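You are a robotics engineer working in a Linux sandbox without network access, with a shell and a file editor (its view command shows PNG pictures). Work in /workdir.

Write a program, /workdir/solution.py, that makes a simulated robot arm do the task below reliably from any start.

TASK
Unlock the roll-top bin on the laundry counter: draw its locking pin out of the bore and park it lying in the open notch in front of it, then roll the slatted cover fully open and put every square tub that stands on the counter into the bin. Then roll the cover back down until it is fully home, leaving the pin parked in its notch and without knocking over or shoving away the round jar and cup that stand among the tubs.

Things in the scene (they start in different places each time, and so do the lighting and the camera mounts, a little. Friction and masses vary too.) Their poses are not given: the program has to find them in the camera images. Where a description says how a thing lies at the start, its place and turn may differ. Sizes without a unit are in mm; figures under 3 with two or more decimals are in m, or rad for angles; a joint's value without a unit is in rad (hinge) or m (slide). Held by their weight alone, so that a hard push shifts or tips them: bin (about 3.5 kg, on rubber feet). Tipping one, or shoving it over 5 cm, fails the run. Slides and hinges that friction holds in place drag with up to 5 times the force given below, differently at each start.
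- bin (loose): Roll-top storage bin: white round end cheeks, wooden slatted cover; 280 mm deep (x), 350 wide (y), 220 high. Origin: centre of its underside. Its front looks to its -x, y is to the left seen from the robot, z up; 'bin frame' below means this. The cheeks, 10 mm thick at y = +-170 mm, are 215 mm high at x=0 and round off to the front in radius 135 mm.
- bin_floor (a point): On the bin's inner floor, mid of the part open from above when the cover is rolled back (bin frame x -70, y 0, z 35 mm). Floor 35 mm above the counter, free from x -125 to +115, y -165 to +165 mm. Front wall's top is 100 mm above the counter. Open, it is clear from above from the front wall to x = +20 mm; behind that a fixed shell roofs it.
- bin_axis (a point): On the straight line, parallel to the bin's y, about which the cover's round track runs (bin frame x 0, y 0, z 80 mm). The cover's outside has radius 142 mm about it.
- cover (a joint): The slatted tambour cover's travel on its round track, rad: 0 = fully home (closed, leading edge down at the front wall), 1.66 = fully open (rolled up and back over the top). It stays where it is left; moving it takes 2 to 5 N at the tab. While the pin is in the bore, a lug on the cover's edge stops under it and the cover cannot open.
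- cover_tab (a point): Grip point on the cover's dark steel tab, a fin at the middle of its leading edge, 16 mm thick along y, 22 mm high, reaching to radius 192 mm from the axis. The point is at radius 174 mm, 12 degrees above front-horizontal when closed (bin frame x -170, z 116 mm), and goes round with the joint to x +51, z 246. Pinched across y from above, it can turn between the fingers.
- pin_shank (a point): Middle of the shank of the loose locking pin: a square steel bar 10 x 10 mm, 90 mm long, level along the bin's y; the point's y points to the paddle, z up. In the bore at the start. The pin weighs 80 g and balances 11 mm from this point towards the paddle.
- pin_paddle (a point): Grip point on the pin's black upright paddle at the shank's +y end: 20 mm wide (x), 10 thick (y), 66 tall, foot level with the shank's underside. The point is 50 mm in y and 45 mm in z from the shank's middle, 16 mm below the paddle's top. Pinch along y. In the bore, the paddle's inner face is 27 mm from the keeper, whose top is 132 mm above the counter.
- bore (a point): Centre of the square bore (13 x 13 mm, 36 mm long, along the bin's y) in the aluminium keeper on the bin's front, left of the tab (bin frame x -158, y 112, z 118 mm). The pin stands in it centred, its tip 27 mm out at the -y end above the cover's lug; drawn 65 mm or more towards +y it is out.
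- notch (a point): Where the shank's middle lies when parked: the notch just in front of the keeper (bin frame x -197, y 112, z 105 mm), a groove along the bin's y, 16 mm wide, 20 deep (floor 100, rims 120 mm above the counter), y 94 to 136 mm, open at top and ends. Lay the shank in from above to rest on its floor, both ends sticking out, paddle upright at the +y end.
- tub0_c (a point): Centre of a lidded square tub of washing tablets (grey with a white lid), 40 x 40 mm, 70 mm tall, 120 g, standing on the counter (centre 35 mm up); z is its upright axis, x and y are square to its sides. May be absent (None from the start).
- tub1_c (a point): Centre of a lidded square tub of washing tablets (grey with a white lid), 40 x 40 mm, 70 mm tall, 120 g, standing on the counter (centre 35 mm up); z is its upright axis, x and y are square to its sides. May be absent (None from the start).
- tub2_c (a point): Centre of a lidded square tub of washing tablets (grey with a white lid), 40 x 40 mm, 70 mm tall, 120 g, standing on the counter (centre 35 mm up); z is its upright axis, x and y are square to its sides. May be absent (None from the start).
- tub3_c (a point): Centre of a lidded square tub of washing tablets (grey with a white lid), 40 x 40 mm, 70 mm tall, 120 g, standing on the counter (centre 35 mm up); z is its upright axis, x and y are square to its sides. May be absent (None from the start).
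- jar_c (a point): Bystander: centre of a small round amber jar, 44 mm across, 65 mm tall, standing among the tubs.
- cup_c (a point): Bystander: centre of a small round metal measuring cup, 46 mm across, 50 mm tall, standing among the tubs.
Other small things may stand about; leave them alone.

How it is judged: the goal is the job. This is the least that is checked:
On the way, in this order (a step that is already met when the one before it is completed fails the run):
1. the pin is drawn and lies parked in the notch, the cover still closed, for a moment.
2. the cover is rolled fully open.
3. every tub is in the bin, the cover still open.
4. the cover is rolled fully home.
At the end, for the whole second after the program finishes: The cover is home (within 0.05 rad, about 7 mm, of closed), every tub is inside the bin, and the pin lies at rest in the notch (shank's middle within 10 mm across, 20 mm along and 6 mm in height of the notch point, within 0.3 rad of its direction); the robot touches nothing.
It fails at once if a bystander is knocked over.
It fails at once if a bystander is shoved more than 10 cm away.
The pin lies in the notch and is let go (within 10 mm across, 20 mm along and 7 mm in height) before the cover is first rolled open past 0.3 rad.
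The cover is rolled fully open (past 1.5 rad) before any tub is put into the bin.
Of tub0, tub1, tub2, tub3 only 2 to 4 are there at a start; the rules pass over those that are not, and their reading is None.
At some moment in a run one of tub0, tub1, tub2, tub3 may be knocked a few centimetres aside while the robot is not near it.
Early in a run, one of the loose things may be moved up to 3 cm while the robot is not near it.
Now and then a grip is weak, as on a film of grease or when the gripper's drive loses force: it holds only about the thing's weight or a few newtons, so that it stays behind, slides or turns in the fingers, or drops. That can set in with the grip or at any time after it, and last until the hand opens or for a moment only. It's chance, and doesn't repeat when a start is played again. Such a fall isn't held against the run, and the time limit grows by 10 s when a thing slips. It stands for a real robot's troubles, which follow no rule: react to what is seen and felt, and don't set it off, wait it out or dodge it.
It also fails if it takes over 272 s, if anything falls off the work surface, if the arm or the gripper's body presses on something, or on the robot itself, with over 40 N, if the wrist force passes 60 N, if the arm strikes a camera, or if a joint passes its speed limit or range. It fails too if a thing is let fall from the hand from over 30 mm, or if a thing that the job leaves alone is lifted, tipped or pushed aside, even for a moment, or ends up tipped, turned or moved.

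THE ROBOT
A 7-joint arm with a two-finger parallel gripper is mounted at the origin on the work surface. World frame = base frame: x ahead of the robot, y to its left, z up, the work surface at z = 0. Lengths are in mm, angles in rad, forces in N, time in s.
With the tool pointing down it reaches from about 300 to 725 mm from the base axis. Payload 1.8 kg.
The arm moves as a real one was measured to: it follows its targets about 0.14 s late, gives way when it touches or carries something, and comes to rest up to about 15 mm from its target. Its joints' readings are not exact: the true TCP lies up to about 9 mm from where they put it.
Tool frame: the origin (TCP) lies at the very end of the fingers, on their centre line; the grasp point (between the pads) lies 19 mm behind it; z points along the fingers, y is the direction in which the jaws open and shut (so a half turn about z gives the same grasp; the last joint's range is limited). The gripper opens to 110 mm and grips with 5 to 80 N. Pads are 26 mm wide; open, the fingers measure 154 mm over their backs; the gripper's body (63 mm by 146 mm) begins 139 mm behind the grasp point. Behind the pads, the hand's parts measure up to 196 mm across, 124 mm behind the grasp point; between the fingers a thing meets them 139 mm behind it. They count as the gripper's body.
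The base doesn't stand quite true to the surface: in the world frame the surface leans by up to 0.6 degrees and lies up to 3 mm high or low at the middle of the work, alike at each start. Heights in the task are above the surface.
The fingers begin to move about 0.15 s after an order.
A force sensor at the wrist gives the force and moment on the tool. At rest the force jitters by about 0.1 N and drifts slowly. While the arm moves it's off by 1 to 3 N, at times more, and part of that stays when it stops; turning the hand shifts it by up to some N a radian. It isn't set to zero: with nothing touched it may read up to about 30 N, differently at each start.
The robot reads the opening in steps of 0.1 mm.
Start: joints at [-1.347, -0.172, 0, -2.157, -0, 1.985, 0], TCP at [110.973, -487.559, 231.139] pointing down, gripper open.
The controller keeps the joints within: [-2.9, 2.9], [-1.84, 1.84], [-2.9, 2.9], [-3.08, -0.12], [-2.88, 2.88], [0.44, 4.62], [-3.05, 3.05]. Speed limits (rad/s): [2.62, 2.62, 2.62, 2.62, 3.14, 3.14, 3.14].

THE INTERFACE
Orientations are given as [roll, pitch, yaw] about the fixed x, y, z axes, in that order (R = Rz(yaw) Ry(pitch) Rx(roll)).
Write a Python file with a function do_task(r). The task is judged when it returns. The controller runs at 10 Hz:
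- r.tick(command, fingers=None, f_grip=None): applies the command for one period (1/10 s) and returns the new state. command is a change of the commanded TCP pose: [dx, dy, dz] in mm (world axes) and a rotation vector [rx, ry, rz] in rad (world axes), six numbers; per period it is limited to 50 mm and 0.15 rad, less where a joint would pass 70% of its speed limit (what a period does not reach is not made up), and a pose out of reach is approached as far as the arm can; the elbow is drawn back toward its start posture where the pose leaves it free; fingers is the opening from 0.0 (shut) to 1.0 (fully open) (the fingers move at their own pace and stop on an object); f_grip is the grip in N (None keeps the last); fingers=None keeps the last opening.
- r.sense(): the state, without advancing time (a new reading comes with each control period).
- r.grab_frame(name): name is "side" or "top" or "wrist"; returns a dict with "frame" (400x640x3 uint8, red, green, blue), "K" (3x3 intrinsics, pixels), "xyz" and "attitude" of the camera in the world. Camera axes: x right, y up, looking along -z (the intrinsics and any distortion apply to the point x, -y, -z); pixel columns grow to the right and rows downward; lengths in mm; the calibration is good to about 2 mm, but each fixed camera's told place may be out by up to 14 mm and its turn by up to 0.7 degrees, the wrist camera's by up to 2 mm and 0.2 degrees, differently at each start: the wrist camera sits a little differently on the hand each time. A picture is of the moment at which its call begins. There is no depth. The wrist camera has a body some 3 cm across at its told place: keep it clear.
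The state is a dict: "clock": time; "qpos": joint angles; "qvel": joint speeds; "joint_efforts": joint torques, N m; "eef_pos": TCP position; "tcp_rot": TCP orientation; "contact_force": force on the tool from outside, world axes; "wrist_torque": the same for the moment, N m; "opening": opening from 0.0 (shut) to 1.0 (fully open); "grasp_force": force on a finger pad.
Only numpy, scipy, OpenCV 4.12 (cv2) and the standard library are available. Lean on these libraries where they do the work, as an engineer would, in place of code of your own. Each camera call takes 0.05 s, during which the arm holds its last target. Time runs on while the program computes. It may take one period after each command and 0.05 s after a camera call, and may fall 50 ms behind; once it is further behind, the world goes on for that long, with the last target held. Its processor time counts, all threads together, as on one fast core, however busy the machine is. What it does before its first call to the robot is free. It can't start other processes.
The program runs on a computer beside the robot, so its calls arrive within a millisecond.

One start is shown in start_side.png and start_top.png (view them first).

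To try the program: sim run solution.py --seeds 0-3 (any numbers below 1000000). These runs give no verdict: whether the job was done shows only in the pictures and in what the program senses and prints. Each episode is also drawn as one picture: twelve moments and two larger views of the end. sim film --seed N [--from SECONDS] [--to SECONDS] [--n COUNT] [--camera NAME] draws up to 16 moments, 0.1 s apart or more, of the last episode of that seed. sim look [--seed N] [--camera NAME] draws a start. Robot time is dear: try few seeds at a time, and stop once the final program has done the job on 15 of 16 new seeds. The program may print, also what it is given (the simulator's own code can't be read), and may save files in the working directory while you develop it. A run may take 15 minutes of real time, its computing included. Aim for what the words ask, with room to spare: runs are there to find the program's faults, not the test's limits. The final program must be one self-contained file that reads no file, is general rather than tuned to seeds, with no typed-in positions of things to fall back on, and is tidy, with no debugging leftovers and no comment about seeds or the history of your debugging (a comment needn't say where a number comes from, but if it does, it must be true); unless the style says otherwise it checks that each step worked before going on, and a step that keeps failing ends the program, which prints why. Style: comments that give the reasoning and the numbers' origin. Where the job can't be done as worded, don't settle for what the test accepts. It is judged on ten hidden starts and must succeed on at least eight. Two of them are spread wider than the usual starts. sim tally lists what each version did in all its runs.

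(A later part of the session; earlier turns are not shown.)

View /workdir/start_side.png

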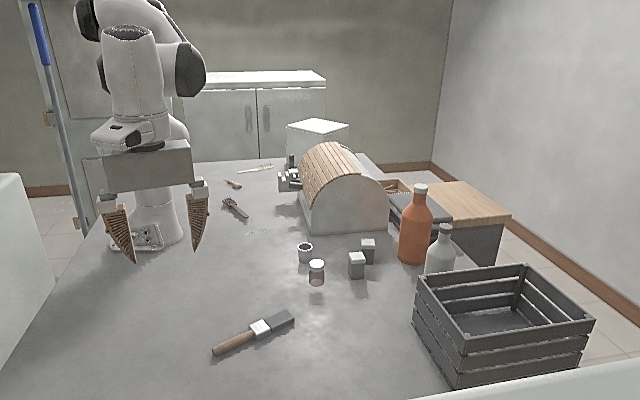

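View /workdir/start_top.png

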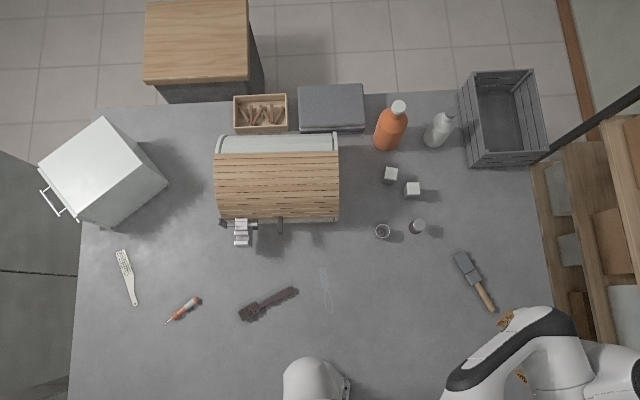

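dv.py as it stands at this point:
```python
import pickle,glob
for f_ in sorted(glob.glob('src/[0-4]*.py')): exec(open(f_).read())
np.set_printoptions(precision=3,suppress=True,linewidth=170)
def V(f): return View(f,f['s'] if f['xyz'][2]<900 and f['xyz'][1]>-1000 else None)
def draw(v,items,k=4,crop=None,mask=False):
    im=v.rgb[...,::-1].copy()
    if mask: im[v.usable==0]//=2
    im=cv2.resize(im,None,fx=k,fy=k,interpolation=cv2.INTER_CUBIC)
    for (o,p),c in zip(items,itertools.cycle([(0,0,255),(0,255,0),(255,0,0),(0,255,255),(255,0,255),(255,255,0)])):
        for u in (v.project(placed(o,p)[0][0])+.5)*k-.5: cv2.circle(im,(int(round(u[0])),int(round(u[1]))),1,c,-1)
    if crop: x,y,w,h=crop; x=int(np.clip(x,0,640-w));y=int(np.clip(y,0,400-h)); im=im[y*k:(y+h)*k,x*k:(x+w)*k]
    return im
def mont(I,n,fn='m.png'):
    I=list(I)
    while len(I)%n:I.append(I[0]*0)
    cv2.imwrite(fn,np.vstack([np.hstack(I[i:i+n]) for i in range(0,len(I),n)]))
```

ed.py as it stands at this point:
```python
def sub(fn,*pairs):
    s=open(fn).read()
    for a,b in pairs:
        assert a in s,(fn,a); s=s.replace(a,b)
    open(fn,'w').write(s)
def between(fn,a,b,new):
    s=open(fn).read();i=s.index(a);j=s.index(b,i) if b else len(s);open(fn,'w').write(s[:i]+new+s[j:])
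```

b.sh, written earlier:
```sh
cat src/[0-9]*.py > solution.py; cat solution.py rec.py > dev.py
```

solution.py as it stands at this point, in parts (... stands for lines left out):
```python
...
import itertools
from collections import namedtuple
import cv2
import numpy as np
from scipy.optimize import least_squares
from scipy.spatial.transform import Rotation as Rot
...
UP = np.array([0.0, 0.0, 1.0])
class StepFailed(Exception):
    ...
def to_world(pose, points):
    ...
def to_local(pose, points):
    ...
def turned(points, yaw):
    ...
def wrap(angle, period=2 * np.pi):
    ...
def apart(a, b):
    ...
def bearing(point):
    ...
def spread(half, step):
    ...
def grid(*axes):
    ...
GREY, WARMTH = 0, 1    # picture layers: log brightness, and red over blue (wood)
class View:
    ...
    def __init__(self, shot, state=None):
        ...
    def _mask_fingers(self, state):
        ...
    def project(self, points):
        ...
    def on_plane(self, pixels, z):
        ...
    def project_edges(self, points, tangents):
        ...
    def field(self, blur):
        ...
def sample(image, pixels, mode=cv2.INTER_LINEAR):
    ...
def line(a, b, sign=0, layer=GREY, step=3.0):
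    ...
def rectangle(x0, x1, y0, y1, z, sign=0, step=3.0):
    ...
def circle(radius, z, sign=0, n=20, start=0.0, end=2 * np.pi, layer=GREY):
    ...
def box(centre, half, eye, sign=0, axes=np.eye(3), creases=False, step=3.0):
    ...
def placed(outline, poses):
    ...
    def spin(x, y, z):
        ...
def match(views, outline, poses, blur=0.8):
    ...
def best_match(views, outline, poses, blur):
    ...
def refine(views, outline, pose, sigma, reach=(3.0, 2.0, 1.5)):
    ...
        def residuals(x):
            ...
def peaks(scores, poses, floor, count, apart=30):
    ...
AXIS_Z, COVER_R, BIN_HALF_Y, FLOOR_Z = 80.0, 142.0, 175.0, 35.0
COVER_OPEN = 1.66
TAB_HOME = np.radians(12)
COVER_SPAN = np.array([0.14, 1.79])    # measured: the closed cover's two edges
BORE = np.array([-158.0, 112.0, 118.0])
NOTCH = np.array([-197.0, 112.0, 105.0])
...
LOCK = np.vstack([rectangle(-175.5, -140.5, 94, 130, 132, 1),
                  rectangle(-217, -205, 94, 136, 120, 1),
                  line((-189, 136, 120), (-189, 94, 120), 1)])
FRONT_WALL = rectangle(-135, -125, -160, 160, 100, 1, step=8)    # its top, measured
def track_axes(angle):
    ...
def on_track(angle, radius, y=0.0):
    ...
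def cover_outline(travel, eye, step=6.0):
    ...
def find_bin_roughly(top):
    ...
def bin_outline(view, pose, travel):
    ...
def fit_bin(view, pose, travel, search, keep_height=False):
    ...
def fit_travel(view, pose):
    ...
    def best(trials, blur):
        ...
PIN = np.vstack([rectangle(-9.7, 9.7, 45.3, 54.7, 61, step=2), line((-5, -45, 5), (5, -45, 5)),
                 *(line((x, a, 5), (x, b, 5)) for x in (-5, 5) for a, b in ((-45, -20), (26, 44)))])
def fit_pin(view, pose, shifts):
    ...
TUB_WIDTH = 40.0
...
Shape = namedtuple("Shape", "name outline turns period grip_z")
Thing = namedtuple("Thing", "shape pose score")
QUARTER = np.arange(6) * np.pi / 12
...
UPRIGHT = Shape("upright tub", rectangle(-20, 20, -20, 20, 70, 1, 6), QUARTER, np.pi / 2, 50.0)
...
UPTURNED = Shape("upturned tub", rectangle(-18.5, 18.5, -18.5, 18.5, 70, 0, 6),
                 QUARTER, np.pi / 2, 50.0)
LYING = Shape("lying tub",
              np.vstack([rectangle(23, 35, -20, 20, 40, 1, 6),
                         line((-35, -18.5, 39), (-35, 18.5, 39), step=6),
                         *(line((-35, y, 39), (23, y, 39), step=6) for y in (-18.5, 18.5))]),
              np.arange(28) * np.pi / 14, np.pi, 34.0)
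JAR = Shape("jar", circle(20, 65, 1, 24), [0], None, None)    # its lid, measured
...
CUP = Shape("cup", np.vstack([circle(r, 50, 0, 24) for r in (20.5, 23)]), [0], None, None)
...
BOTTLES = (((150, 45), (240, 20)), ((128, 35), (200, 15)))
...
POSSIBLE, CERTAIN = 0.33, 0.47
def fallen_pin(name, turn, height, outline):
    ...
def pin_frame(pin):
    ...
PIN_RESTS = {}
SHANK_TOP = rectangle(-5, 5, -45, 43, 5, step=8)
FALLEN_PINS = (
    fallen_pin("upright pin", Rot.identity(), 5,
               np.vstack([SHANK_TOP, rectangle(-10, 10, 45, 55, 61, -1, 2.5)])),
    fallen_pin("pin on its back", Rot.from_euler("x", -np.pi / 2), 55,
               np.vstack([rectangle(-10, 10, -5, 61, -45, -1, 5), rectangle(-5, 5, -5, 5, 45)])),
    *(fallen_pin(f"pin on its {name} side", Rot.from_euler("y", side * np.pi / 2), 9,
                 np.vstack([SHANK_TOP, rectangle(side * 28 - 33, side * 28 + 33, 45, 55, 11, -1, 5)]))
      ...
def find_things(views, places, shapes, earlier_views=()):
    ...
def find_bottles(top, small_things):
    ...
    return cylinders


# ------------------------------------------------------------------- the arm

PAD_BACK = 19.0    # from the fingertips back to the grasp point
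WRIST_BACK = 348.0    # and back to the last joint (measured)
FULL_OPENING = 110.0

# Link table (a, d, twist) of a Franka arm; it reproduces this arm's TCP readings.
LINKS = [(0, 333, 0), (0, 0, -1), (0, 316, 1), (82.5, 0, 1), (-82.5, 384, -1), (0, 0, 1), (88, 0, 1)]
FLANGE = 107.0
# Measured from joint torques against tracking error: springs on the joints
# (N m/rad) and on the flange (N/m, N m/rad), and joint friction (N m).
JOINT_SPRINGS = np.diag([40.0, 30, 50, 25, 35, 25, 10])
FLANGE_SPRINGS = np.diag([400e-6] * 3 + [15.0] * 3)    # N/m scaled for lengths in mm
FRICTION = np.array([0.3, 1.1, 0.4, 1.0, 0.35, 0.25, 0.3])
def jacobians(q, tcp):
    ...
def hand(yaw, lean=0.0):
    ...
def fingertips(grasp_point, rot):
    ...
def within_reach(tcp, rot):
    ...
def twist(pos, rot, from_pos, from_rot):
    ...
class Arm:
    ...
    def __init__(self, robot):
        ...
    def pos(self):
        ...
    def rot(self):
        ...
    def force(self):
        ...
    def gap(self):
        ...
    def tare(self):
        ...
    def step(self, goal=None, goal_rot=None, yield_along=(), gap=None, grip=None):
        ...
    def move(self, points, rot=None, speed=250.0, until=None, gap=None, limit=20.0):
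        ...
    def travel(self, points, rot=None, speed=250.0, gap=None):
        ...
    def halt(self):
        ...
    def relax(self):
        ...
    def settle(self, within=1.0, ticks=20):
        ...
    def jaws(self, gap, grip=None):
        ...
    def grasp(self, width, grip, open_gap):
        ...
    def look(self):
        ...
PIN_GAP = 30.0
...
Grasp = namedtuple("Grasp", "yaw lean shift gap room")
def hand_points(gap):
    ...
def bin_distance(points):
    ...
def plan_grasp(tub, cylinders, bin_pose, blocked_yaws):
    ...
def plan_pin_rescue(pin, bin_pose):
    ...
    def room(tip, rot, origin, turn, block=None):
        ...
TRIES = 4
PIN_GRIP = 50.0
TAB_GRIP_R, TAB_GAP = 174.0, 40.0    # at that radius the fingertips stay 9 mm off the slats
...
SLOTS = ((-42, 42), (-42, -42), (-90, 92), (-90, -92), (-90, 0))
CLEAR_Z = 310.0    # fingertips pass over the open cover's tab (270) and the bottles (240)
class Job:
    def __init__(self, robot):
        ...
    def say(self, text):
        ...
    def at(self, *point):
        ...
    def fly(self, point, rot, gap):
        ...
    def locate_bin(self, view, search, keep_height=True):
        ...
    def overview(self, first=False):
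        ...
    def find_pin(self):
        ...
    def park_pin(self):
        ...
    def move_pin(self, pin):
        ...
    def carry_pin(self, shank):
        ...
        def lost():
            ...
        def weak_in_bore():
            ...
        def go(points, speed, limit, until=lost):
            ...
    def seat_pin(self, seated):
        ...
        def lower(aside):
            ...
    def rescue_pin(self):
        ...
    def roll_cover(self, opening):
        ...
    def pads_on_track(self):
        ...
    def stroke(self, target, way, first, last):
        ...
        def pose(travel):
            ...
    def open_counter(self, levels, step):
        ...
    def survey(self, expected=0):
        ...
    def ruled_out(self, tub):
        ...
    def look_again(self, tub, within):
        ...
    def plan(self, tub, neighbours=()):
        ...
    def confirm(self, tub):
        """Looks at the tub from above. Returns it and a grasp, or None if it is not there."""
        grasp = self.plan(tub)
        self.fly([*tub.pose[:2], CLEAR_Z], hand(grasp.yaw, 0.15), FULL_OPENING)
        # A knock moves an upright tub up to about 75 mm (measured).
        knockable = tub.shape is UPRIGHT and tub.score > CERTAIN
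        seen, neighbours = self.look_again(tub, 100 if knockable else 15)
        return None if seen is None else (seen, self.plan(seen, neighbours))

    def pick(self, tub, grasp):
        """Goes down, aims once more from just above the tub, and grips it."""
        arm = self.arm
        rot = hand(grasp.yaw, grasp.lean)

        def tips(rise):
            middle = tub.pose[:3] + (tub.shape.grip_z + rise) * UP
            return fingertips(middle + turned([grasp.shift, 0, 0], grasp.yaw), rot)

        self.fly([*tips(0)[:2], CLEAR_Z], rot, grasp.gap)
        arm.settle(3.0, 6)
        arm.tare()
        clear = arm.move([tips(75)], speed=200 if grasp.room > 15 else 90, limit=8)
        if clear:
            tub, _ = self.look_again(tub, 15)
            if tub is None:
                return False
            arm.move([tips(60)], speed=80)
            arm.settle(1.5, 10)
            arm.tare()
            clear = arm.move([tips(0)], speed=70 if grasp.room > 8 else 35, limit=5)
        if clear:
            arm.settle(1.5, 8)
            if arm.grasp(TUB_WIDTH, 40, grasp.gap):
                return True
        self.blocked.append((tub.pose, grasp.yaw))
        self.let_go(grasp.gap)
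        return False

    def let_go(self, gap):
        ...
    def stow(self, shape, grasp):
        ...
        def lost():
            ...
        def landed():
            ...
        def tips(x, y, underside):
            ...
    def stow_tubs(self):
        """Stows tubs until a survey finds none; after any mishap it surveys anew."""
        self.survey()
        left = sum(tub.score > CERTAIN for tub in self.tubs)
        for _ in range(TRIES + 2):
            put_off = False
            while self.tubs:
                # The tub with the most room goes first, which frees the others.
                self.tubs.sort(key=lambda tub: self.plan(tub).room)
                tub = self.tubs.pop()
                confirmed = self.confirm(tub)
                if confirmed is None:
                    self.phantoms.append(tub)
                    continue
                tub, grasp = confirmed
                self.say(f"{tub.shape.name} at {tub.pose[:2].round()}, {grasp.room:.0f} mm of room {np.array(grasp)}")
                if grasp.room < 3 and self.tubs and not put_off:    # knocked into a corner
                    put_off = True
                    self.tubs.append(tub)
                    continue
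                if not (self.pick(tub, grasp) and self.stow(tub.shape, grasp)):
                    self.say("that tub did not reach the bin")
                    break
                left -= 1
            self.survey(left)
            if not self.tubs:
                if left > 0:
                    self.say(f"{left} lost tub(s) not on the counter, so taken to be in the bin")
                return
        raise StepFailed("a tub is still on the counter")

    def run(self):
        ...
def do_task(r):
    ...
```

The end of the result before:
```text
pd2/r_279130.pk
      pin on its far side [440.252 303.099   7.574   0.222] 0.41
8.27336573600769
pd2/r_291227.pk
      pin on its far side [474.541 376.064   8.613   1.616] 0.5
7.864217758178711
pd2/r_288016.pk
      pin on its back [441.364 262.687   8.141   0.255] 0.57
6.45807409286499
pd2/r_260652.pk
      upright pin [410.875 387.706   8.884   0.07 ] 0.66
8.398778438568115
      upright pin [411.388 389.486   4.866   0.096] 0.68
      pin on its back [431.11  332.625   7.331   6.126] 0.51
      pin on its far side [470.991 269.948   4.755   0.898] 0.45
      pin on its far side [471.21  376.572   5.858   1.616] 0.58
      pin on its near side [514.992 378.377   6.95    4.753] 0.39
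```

```bash
cd /workdir; sh b.sh; cat solution.py x1.py rec.py > x.py; sim run x.py --seeds 3 & sleep 1; wait; sim run dev.py --seeds 12-13 | grep -v "stroke.*True\|True \["
```

```text
seed 3: ran (48.9 s, 2.05 s of it while the program computed)
  peaks (forces smoothed over 0.04 s; joint_speed as a share of its limit): {'wrist_N': 4.19, 'joint_speed': 0.65}
  printed:
       4.8 s  bin at [608.079 159.371   6.124   0.019], cover at 0.000 rad
       6.8 s  pin at [-157.7  112.4  116.5] -0.004, match 0.71 0.26
    k 2
      17.0 s  pin at [-194.3   84.   105. ] 0.034, match 0.29 0.31
          pin on its far side [475.536 376.287   8.929   1.615] 0.57
      21.0 s  pin on its far side on the counter at [476. 376.]
      42.1 s    seat 0 [2.507 2.074 4.437] [-0.208  0.063  3.974] 7.6
      47.5 s  pin at [-195.1  114.6  105. ] -0.019, match 0.25 0.67
      47.5 s  pin parked
    d/r_291227.pk
seed 3 drawn, picture: /workdir/pics/film_27_3.png
1 run
seed 12: ran (130.31 s, 4.06 s of it while the program computed)
  peaks (forces smoothed over 0.04 s; joint_speed as a share of its limit): {'wrist_N': 14.75, 'joint_speed': 0.68}
  printed:
       5.0 s  bin at [639.869 198.388   7.103  -0.073], cover at 0.000 rad
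       7.2 s  pin at [-157.6  112.3  116.5] -0.002, match 0.64 0.24
      18.7 s    seat 0 [ 0.274  0.179 -2.051] [-0.795 -0.903  4.846] 7.9
      22.0 s  pin at [-196.7  109.1  105. ] -0.003, match 0.29 0.66
      22.0 s  pin parked
      43.5 s  bin at [641.158 198.477   7.103  -0.07 ], cover at 1.660 rad
          jar [ 476.787 -266.264    1.664   -0.05 ] 0.73
          upright tub [ 656.625 -307.097    2.119    0.136] 0.71
          upright tub [ 649.779 -378.483    4.812    0.568] 0.64
          cup [ 463.808 -373.405   -1.202    0.125] 0.59
      50.6 s  on the counter: upright tub, upright tub, jar, cup
          upright tub [ 656.295 -305.098    1.891    0.134] 0.71
          upright tub [ 649.527 -377.415    1.891    0.57 ] 0.7
          cup [ 656.559 -261.996    1.891   -0.1  ] 0.4
      54.4 s  upright tub at [ 656. -305.], 26 mm of room [-1.437  0.3    0.    56.    25.883]
          upright tub [ 655.258 -304.243    1.891    0.141] 0.72
      70.6 s    landed 0.1 [-0.873 -0.363  3.974] 38.1
          upright tub [ 649.087 -377.471    1.891    0.572] 0.71
          cup [ 732.442 -502.708    1.891    0.1  ] 0.5
      76.7 s  upright tub at [ 649. -377.], 24 mm of room [-0.998  0.45   0.    56.    24.111]
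          upright tub [ 648.212 -377.124    1.891    0.566] 0.58
      93.9 s    landed -0.4 [-0.69   0.013  3.513] 38.0
          jar [ 476.793 -266.276    1.435   -0.1  ] 0.73
          cup [ 464.103 -372.659    1.456    0.057] 0.6
     103.3 s  on the counter: jar, cup
     106.8 s  bin at [641.17  198.057   7.103  -0.072], cover at 1.660 rad
     128.5 s  bin at [639.98  199.477   7.103  -0.074], cover at 0.000 rad
     128.5 s  done
    d/r_280164.pk
seed 13: ran (179.79 s, 7.64 s of it while the program computed)
  peaks (forces smoothed over 0.04 s; joint_speed as a share of its limit): {'wrist_N': 7.31, 'joint_speed': 0.57}
  printed:
       5.1 s  bin at [638.798 125.481   5.749  -0.057], cover at 0.000 rad
       7.3 s  pin at [-158.2  112.2  116.5] -0.001, match 0.69 0.21
      18.3 s    seat 0 [ 0.527  0.256 -1.925] [-0.738 -0.812  3.711] 7.9
      21.6 s  pin at [-195.5  107.9  105. ] 0.002, match 0.19 0.68
      21.6 s  pin parked
      43.4 s  bin at [640.587 126.254   5.749  -0.049], cover at 1.660 rad
          jar [ 444.134 -281.037    1.15    -0.1  ] 0.73
          upright tub [ 564.158 -202.194    0.259    0.901] 0.7
          upright tub [ 419.011 -351.434   -1.318   -0.097] 0.67
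          cup [ 471.882 -187.82    -2.336   -0.095] 0.63
          upright tub [ 566.45  -377.645   -0.86     0.638] 0.62
          upright tub [ 608.472 -141.142    5.57     0.826] 0.4
      49.9 s  on the counter: upright tub, upright tub, upright tub, upright tub, jar, cup
          upright tub [ 566.645 -376.619   -0.86     0.625] 0.67
      53.7 s  upright tub at [ 567. -377.], 56 mm of room [ 0.625  0.15   0.    56.    55.814]
          upright tub [ 565.611 -376.646   -0.86     0.585] 0.65
      69.1 s    landed -1.8 [-1.47  -0.366  7.567] 38.0
          upright tub [ 565.798 -199.446   -0.86     0.86 ] 0.64
          upright tub [ 562.646 -200.385   -0.86     0.898] 0.7
          cup [ 469.363 -185.059   -0.86     0.   ] 0.63
      76.4 s  upright tub at [ 563. -200.], 31 mm of room [-0.673  0.15   0.    56.    30.558]
          upright tub [ 561.639 -200.288   -0.86     0.839] 0.61
      91.0 s    landed -5.7 [-2.643 -0.684  9.411] 38.0
          upright tub [ 421.258 -350.282   -0.86    -0.092] 0.72
          jar [ 446.022 -279.129   -0.86     0.05 ] 0.66
          cup [ 467.991 -228.482   -0.86    -0.1  ] 0.39
      96.2 s  upright tub at [ 421. -350.], 29 mm of room [ 1.479  0.15   0.    56.    28.554]
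          upright tub [ 420.051 -350.364   -0.86    -0.09 ] 0.69
     110.9 s    landed -3.7 [-0.533  0.534  3.605] 38.8
          jar [ 444.161 -280.958    0.267   -0.1  ] 0.73
          upright tub [619.224 -80.817   2.772   0.899] 0.58
          cup [ 470.465 -188.858    1.329    0.048] 0.57
     120.0 s  on the counter: upright tub, jar, cup
          upright tub [620.582 -77.369  -0.86    0.838] 0.46
          jar [ 444.063 -281.188   -0.286   -0.101] 0.72
          upright tub [618.856 -81.561   3.075   0.895] 0.57
          cup [ 470.765 -188.944    0.881    0.098] 0.55
     128.6 s  on the counter: upright tub, jar, cup
          upright tub [620.861 -77.498  -0.86    0.849] 0.45
          jar [ 444.044 -281.15    -0.174   -0.101] 0.72
          cup [ 471.653 -187.153    1.315   -0.054] 0.66
          upright tub [619.029 -81.048   2.004   0.898] 0.57
     137.1 s  on the counter: upright tub, jar, cup
          upright tub [620.776 -77.371  -0.86    0.85 ] 0.47
     140.8 s  upright tub at [621. -77.], 10 mm of room [ 1.439  0.15   0.    71.482  9.771]
     144.6 s  that tub did not reach the bin
          jar [ 444.051 -281.116    0.133   -0.102] 0.73
          upright tub [619.106 -81.121   2.017   0.908] 0.55
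          cup [ 471.738 -185.801   -2.797   -0.017] 0.54
     151.1 s  on the counter: upright tub, jar, cup
          upright tub [620.586 -77.646  -0.86    0.838] 0.48
     154.3 s  upright tub at [621. -78.], 9 mm of room [ 1.427  0.15   0.    71.482  9.121]
     158.0 s  that tub did not reach the bin
          jar [ 444.003 -281.12     0.169   -0.102] 0.72
          upright tub [619.513 -80.509   1.294   0.902] 0.59
          cup [ 473.354 -188.918    3.078    0.05 ] 0.53
     164.5 s  on the counter: upright tub, jar, cup
          upright tub [620.733 -77.732  -0.86    0.834] 0.47
     167.5 s  upright tub at [621. -78.], 9 mm of room [ 1.423  0.15   0.    71.482  8.916]
     171.1 s  that tub did not reach the bin
          jar [ 443.948 -281.139    0.016   -0.102] 0.72
          upright tub [619.104 -80.87    1.768   0.902] 0.58
          cup [ 473.359 -188.937    3.095    0.045] 0.53
     177.7 s  on the counter: upright tub, jar, cup
    Stopped: a tub is still on the counter.
    d/r_299009.pk
seed 12 drawn, picture: /workdir/pics/film_29_12.png
seed 13 drawn, picture: /workdir/pics/film_29_13.png
2 run
```

```bash
cd /workdir; cat > t18.py <<'E'
from dv import *
F,L=pickle.load(open('d/r_299009.pk','rb'));I=[]
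for f in F:
    t=f['s']['clock']
    if 44<t<50 or 119<t<145 and f['s']['eef_pos'][0]>560:
        v=V(f);p=np.array([620.6,-77.6,0,.84]) if t>100 else np.array([608.5,-141,3,.83]);u=v.project(p[:3]+70*UP);I.append(draw(v,[(UPRIGHT.outline,p)],5,(u[0]-60,u[1]-50,120,100)));print(t,match([v],UPRIGHT.outline,p))
mont(I,3)
E
python3 t18.py
```

View /workdir/m.png

```text
46.6833 [0.45]
48.1333 [0.623]
49.8833 [-0.026]
123.2917 [0.453]
131.7417 [0.458]
140.8167 [0.477]
144.5583 [0.203]
```

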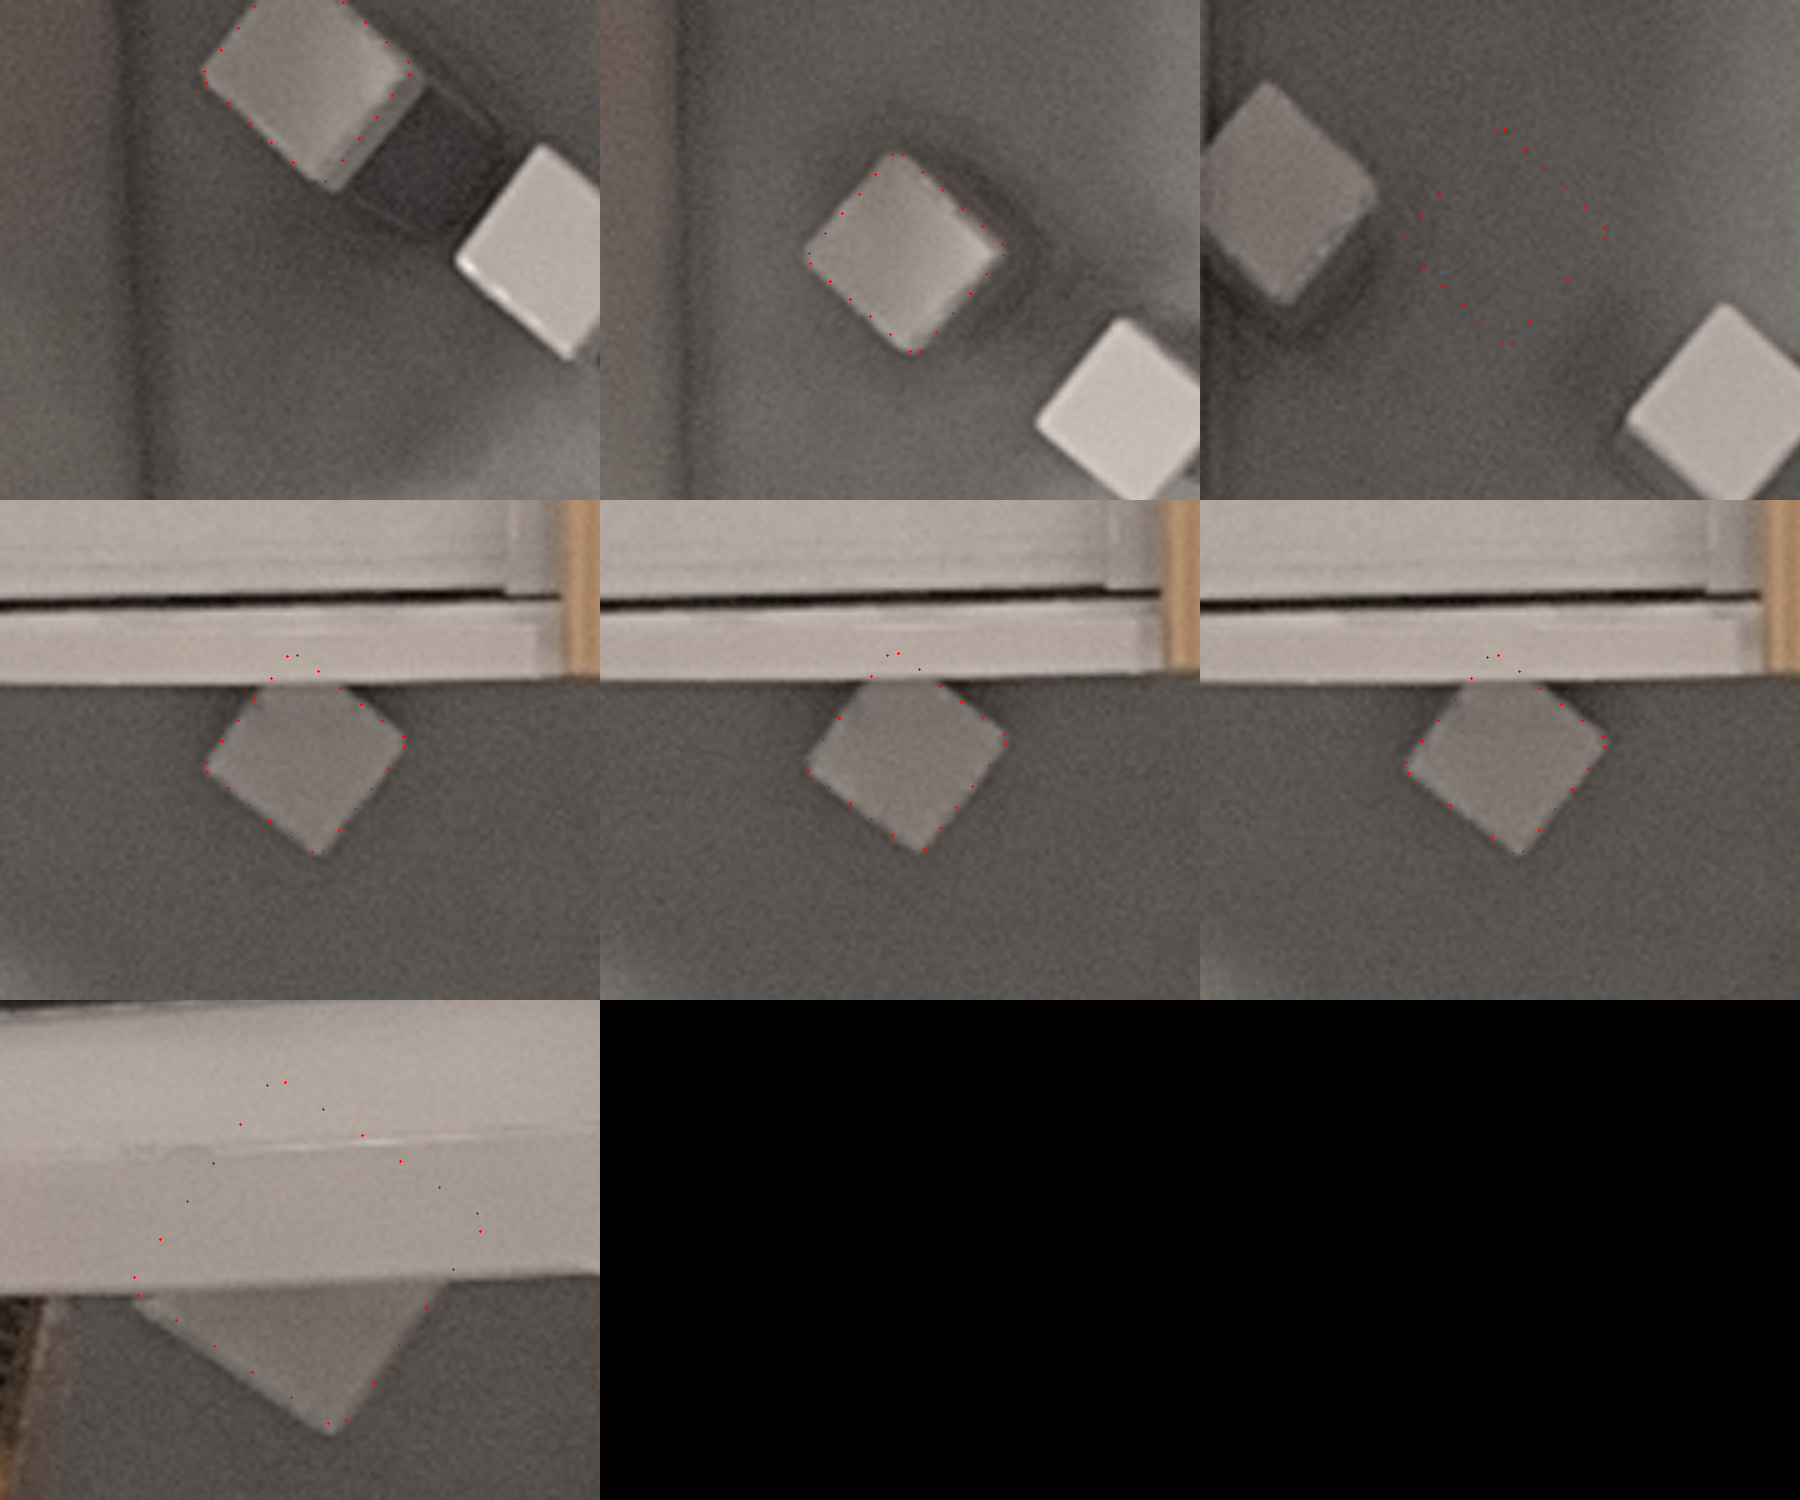

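```bash
cd /workdir; python3 - <<'E'
from ed import *
sub('src/5task.py',('''        grasp = self.plan(tub)
        self.fly([*tub.pose[:2], CLEAR_Z], hand(grasp.yaw, 0.15), FULL_OPENING)
''','''        rot = hand(self.plan(tub).yaw, 0.15)
        point = np.r_[tub.pose[:2], CLEAR_Z]
        if to_local(self.bin, point)[0] > -COVER_R:
            # Beside the bin the camera must keep out, or the cheek hides the tub.
            camera_y = to_local(self.bin, point + rot.apply(CAMERA))[1]
            point -= turned([0, max(0, camera_y + BIN_HALF_Y + 50), 0], self.bin[3])
        self.fly(point, rot, FULL_OPENING)
'''),('''        if clear:
            tub, _ = self.look_again(tub, 15)
            if tub is None:
                return False
''','''        # Next to the bin this second look is blocked; the first is good to about 2 mm.
        if clear and bin_distance(to_local(self.bin, tub.pose[None, :3]))[0] > 70:
            seen, _ = self.look_again(tub, 15)
            clear, tub = seen is not None, seen or tub
        if clear:
'''),('''                if not (self.pick(tub, grasp)''','''                left = max(left, 1 + sum(other.score > CERTAIN for other in self.tubs))
                if not (self.pick(tub, grasp)'''),("        left = sum(tub.score > CERTAIN for tub in self.tubs)\n","        left = sum(tub.score > CERTAIN for tub in self.tubs)    # known not to be in the bin\n"))
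sub('src/3arm.py',("FULL_OPENING = 110.0\n","CAMERA = np.array([80.0, -20.0, -221.0])    # in the tool frame, as the camera reports it\nFULL_OPENING = 110.0\n"))
E
cat > x2.py <<'E'

_stow=Job.stow
def _s(self,shape,grasp):
    n=getattr(self,'n',0);self.n=n+1
    if n in (0,2):
        a=self.arm;mv=a.move;st=a.step;cnt=[0];T=(14+int(abs(self.top.eye[0]*1000))%7)*(1 if n==0 else 1.6)
        def step(*x,**k):
            cnt[0]+=1
            if T<=cnt[0]<T+3: k['gap']=55
            elif cnt[0]>=T+3: k['gap']=0;a.step=st
            return st(*x,**k)
        a.step=step
    return _stow(self,shape,grasp)
Job.stow=_s
E
sh b.sh; cat solution.py x2.py rec.py > x.py; (sim run x.py --seeds 4-6 > o2.txt; sim run dev.py --seeds 13 >> o2.txt);  grep -v "stroke.*True\|True \[\|  jar\|  cup" o2.txt
```

```text
seed 4: ran (183.32 s, 7.38 s of it while the program computed)
  peaks (forces smoothed over 0.04 s; joint_speed as a share of its limit): {'wrist_N': 13.07, 'joint_speed': 0.54}
  printed:
       4.8 s  bin at [580.89  132.863   5.168  -0.094], cover at 0.000 rad
       6.7 s  pin at [-157.6  111.8  116.5] -0.009, match 0.74 0.27
      17.4 s    seat 0 [ 0.394  0.32  -2.25 ] [-0.759 -0.516  4.751] 7.9
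      20.7 s  pin at [-195.4  108.8  105. ] -0.005, match 0.23 0.66
      20.7 s  pin parked
      42.2 s  bin at [581.581 133.671   5.168  -0.096], cover at 1.660 rad
          upright tub [ 391.327 -249.67    -3.444    0.529] 0.67
          upright tub [ 416.278 -304.702   -2.539    0.149] 0.67
          upright tub [ 505.586 -477.843    0.046    0.398] 0.64
      48.8 s  on the counter: upright tub, upright tub, upright tub, jar, cup
          upright tub [ 504.801 -478.05    -0.991    0.394] 0.7
      52.4 s  upright tub at [ 505. -478.], 83 mm of room [ 0.394  0.15   0.    56.    83.123]
          upright tub [ 503.934 -477.849   -0.991    0.405] 0.62
      60.5 s    stopped 11.5 [-0.982  0.461  1.161] [ -61.518 -620.904  171.044]
      60.5 s  that tub did not reach the bin
          upright tub [ 391.362 -250.067   -2.945    0.532] 0.67
          upright tub [ 416.111 -304.91    -2.515    0.153] 0.67
          lying tub [ 575.43  -444.188   -2.033    0.329] 0.42
          lying tub [ 629.572 -424.827   -0.727    3.466] 0.39
      66.6 s  on the counter: upright tub, upright tub, lying tub, jar, cup
          upright tub [ 416.159 -303.928   -0.991    0.158] 0.73
          upright tub [ 391.496 -249.543   -0.991    0.53 ] 0.69
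      71.4 s  upright tub at [ 416. -304.], 25 mm of room [-1.413  0.15   7.    56.    24.628]
          upright tub [ 415.817 -304.01    -0.991    0.158] 0.69
          upright tub [ 390.126 -248.779   -0.991    0.541] 0.67
      85.9 s    landed -1.6 [-1.157 -0.195  5.522] 38.0
          upright tub [ 392.127 -249.921   -0.991    0.524] 0.7
      91.4 s  upright tub at [ 392. -250.], 70 mm of room [ 0.524  0.15   0.    56.    69.905]
          upright tub [ 391.841 -249.813   -0.991    0.526] 0.66
     100.3 s    stopped 11.5 [ 0.456  0.159 -2.243] [-181.847 -287.942  173.226]
     100.3 s  that tub did not reach the bin
          lying tub [ 255.691 -205.249   -1.87     3.726] 0.44
          lying tub [ 574.843 -443.769   -1.221    0.33 ] 0.42
          lying tub [ 628.498 -422.997    1.825    3.478] 0.37
     106.6 s  on the counter: lying tub, lying tub, jar, cup
          lying tub [ 257.099 -208.909   -0.991    3.702] 0.39
     110.5 s  lying tub at [ 257. -209.], 144 mm of room [  0.56    0.15    0.     56.    143.901]
          lying tub [ 256.087 -208.153   -0.991    3.713] 0.5
     124.6 s    landed -3.1 [-1.256 -0.587  4.118] 37.6
          lying tub [ 572.879 -441.252   -0.991    0.3  ] 0.47
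     130.5 s  lying tub at [ 573. -441.], 43 mm of room [ 0.3    0.15   0.    56.    43.102]
          lying tub [ 572.076 -441.606   -0.991    0.308] 0.48
     146.8 s    landed -0.9 [-1.316 -0.423  4.104] 37.6
     156.6 s  on the counter: jar, cup
     159.6 s  bin at [581.494 133.443   5.168  -0.094], cover at 1.660 rad
     181.9 s  bin at [580.683 134.785   5.168  -0.096], cover at 0.000 rad
     181.9 s  done
    d/r_263348.pk
seed 5: ran (196.8 s, 12.65 s of it while the program computed)
  peaks (forces smoothed over 0.04 s; joint_speed as a share of its limit): {'wrist_N': 14.84, 'joint_speed': 0.65}
  printed:
       5.0 s  bin at [620.465 131.331   6.442  -0.054], cover at 0.000 rad
       7.2 s  pin at [-158.1  111.8  116.5] -0.001, match 0.69 0.24
      18.0 s    seat 0 [ 0.321  0.195 -2.193] [-0.954 -0.218  5.706] 7.9
      21.3 s  pin at [-196.3  109.1  105. ] -0.021, match 0.19 0.68
      21.3 s  pin parked
      42.2 s  bin at [621.774 132.259   6.442  -0.05 ], cover at 1.660 rad
          upright tub [ 536.219 -226.027   -1.355    0.12 ] 0.7
          upright tub [ 430.962 -314.358   -2.254   -0.126] 0.68
      48.4 s  on the counter: upright tub, upright tub, jar, cup
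          upright tub [ 536.383 -225.38    -0.579    0.116] 0.73
          upright tub [ 431.339 -313.024   -0.579   -0.125] 0.7
      51.5 s  upright tub at [ 536. -225.], 50 mm of room [ 0.116  0.15   0.    56.    50.107]
          upright tub [ 535.373 -225.477   -0.579    0.092] 0.66
      60.1 s    stopped 11.5 [-0.251 -0.551 -0.564] [-179.638 -360.522  176.648]
      60.1 s  that tub did not reach the bin
          upright tub [ 448.272 -353.481   -2.886   -0.112] 0.67
          upturned tub [ 448.552 -353.009    2.901   -0.117] 0.62
          lying tub [ 383.05  -163.124   -3.91     2.282] 0.51
      66.2 s  on the counter: upright tub, lying tub, jar, cup
          lying tub [ 382.452 -163.131   -0.579    2.287] 0.52
      69.7 s  lying tub at [ 382. -163.], 58 mm of room [-0.855  0.15   0.    56.    58.467]
          lying tub [ 382.505 -162.286   -0.579    2.295] 0.51
      76.7 s    stopped 29.1 [ 1.536 -1.107 -0.509] [-221.806 -313.47    40.637]
      76.7 s  that tub did not reach the bin
          upright tub [ 448.358 -353.533   -1.165   -0.116] 0.67
          upturned tub [ 448.658 -352.954    2.78    -0.109] 0.62
          lying tub [ 370.765 -175.519   -2.99     2.284] 0.51
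      83.3 s  on the counter: upright tub, lying tub, jar, cup
          lying tub [ 369.659 -176.602   -0.579    2.26 ] 0.53
      87.1 s  lying tub at [ 370. -177.], 72 mm of room [-0.882  0.15   0.    56.    72.444]
          lying tub [ 367.859 -176.629   -0.579    2.247] 0.51
      97.2 s    stopped 11.5 [0.54  0.977 0.837] [-83.24   -5.376 156.964]
      97.2 s  that tub did not reach the bin
          upright tub [ 448.361 -353.348   -2.516   -0.115] 0.68
          upturned tub [ 448.504 -353.085    2.027   -0.103] 0.63
          upturned tub [449.57  130.267  -4.564   1.206] 0.54
     104.2 s  on the counter: upright tub, upturned tub, jar, cup
          upright tub [ 448.237 -353.655   -0.579   -0.122] 0.73
     108.4 s  upright tub at [ 448. -354.], 21 mm of room [-0.122  0.15  -7.    56.    20.648]
          upright tub [ 447.233 -353.616   -0.579   -0.115] 0.67
     123.2 s    landed -2.1 [-3.837 -1.376  9.501] 37.9
          upturned tub [449.833 130.805  -0.579   1.119] 0.42
          upturned tub [465.335  87.568  -0.579  -0.033] 0.38
          upturned tub [469.226 162.219  -0.579  -0.088] 0.37
     127.7 s  upturned tub at [450. 131.], -19 mm of room [  1.119   0.45   -7.     56.    -18.744]
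     136.9 s  that tub did not reach the bin
          upturned tub [449.491 130.148  -4.358   1.203] 0.55
          upturned tub [468.481 160.94   -1.081   1.206] 0.37
     144.1 s  on the counter: upturned tub, jar, cup
          upturned tub [448.366 127.707  -0.579   1.19 ] 0.44
          upturned tub [464.678  87.351  -0.579  -0.055] 0.42
     148.9 s  upturned tub at [448. 128.], -6 mm of room [-0.38   0.15  -7.    56.    -6.295]
     162.1 s    landed -6.8 [-3.341 -0.811  7.343] 38.0
     170.8 s  on the counter: jar, cup
     173.8 s  bin at [621.558 131.668   6.442  -0.051], cover at 1.660 rad
     195.4 s  bin at [620.607 132.213   6.442  -0.055], cover at 0.000 rad
     195.4 s  done
    d/r_274734.pk
seed 6: ran (160.67 s, 4.53 s of it while the program computed)
  peaks (forces smoothed over 0.04 s; joint_speed as a share of its limit): {'wrist_N': 14.01, 'joint_speed': 0.53}
  printed:
       5.0 s  bin at [589.827 137.111   8.184  -0.026], cover at 0.000 rad
       7.1 s  pin at [-157.4  111.4  116.5] 0.000, match 0.80 0.29
      18.0 s    seat 0 [ 0.641  0.438 -1.921] [-0.168 -0.624  3.989] 7.9
      21.3 s  pin at [-195.8  108.5  105. ] -0.001, match 0.20 0.75
      21.3 s  pin parked
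      42.9 s  bin at [590.567 138.169   8.184  -0.025], cover at 1.660 rad
          upright tub [ 489.237 -427.198    0.52    -0.132] 0.66
          upright tub [ 614.083 -217.263   -1.635    0.653] 0.58
      49.5 s  on the counter: upright tub, upright tub, jar, cup
          upright tub [ 614.105 -217.8      0.611    0.641] 0.66
      52.9 s  upright tub at [ 614. -218.], 54 mm of room [ 0.641  0.15   0.    56.    53.534]
          upright tub [ 613.451 -217.668    0.611    0.604] 0.57
      61.0 s    stopped 11.5 [ 1.794 -0.734  0.739] [ -11.658 -358.264  171.098]
      61.0 s  that tub did not reach the bin
          upright tub [ 489.095 -427.152    1.73    -0.129] 0.65
          upright tub [ 613.008 -206.095    0.594    0.707] 0.63
      67.0 s  on the counter: upright tub, upright tub, jar, cup
          upright tub [ 613.149 -206.777    0.611    0.689] 0.69
      69.9 s  upright tub at [ 613. -207.], 55 mm of room [ 0.689  0.15   0.    56.    54.676]
          upright tub [ 612.358 -206.664    0.611    0.683] 0.52
      85.0 s    landed -4.2 [-1.361 -0.004  3.553] 38.6
          upright tub [ 488.401 -426.609    0.611   -0.12 ] 0.7
      91.1 s  upright tub at [ 488. -427.], 40 mm of room [ 1.451  0.15   0.    56.    40.177]
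          upright tub [ 489.663 -426.807    0.611    1.408] 0.62
      99.7 s    stopped 9.8 [-0.7   -0.947 -0.361] [ -84.001 -566.072   77.214]
      99.7 s  that tub did not reach the bin
          upright tub [ 488.    -428.135    1.953   -0.117] 0.65
     106.8 s  on the counter: upright tub, jar, cup
          upright tub [ 487.221 -428.073    0.611   -0.111] 0.68
     109.6 s  upright tub at [ 487. -428.], 20 mm of room [-0.111  0.15   0.    56.    20.061]
          upright tub [ 486.156 -428.093    0.611   -0.106] 0.64
     125.0 s    landed -3.2 [-0.871 -0.231  3.67 ] 37.9
     134.1 s  on the counter: jar, cup
     136.8 s  bin at [590.591 137.809   8.184  -0.026], cover at 1.660 rad
     159.2 s  bin at [588.774 138.858   8.184  -0.029], cover at 0.010 rad
     159.2 s  done
    d/r_298383.pk
seed 4 drawn, picture: /workdir/pics/film_32_4.png
seed 5 drawn, picture: /workdir/pics/film_32_5.png
seed 6 drawn, picture: /workdir/pics/film_32_6.png
3 run
seed 13: ran (171.97 s, 3.57 s of it while the program computed)
  peaks (forces smoothed over 0.04 s; joint_speed as a share of its limit): {'wrist_N': 12.34, 'joint_speed': 0.67}
  printed:
       4.9 s  bin at [638.782 125.617   5.414  -0.057], cover at 0.000 rad
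       7.0 s  pin at [-158.2  112.1  116.5] -0.002, match 0.67 0.20
      18.0 s    seat 0 [ 0.528  0.254 -1.924] [-0.942 -0.263  4.624] 7.9
      21.3 s  pin at [-195.6  108.   105. ] 0.001, match 0.20 0.69
      21.3 s  pin parked
      43.1 s  bin at [640.612 125.966   5.414  -0.049], cover at 1.660 rad
          upright tub [ 564.169 -202.175    0.372    0.899] 0.69
          upright tub [ 419.023 -351.443   -1.257   -0.097] 0.67
          upright tub [ 566.183 -377.303    1.404    0.58 ] 0.66
          upright tub [ 608.715 -141.341    5.65     0.797] 0.4
      49.7 s  on the counter: upright tub, upright tub, upright tub, upright tub, jar, cup
          upright tub [ 566.555 -376.813    0.372    0.644] 0.66
      53.6 s  upright tub at [ 567. -377.], 56 mm of room [ 0.644  0.15   0.    56.    55.814]
          upright tub [ 565.518 -376.235    0.372    0.587] 0.65
      68.9 s    landed -0.1 [-1.484 -0.399  3.894] 38.2
          upright tub [ 562.412 -197.154    0.372    0.904] 0.69
          upright tub [617.303 -75.536   0.372   0.915] 0.61
      74.7 s  upright tub at [ 562. -197.], 19 mm of room [-2.237  0.15   0.    56.    19.298]
          upright tub [ 562.446 -196.327    0.372    0.852] 0.67
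      89.0 s    landed -1.4 [-0.573 -0.314  4.053] 38.0
          upright tub [ 421.165 -349.904    0.372   -0.09 ] 0.72
      94.2 s  upright tub at [ 421. -350.], 28 mm of room [ 1.481  0.15   0.    56.    28.105]
          upright tub [ 419.96  -350.203    0.372   -0.099] 0.69
     108.3 s    landed 1.0 [-3.582 -1.723 10.666] 38.0
          upright tub [619.365 -81.161   1.917   0.9  ] 0.58
     118.9 s  on the counter: upright tub, jar, cup
          upright tub [620.566 -77.237   0.372   0.872] 0.64
     121.8 s  upright tub at [621. -77.], 10 mm of room [ 1.461  0.15   0.    71.482 10.379]
     137.7 s    landed -3.5 [-1.072 -0.726  5.731] 50.8
     146.4 s  on the counter: jar, cup
     149.2 s  bin at [640.536 125.858   5.414  -0.051], cover at 1.660 rad
     170.5 s  bin at [639.004 125.314   5.414  -0.055], cover at 0.000 rad
     170.5 s  done
    d/r_299009.pk
seed 13 drawn, picture: /workdir/pics/film_33_13.png
1 run
```

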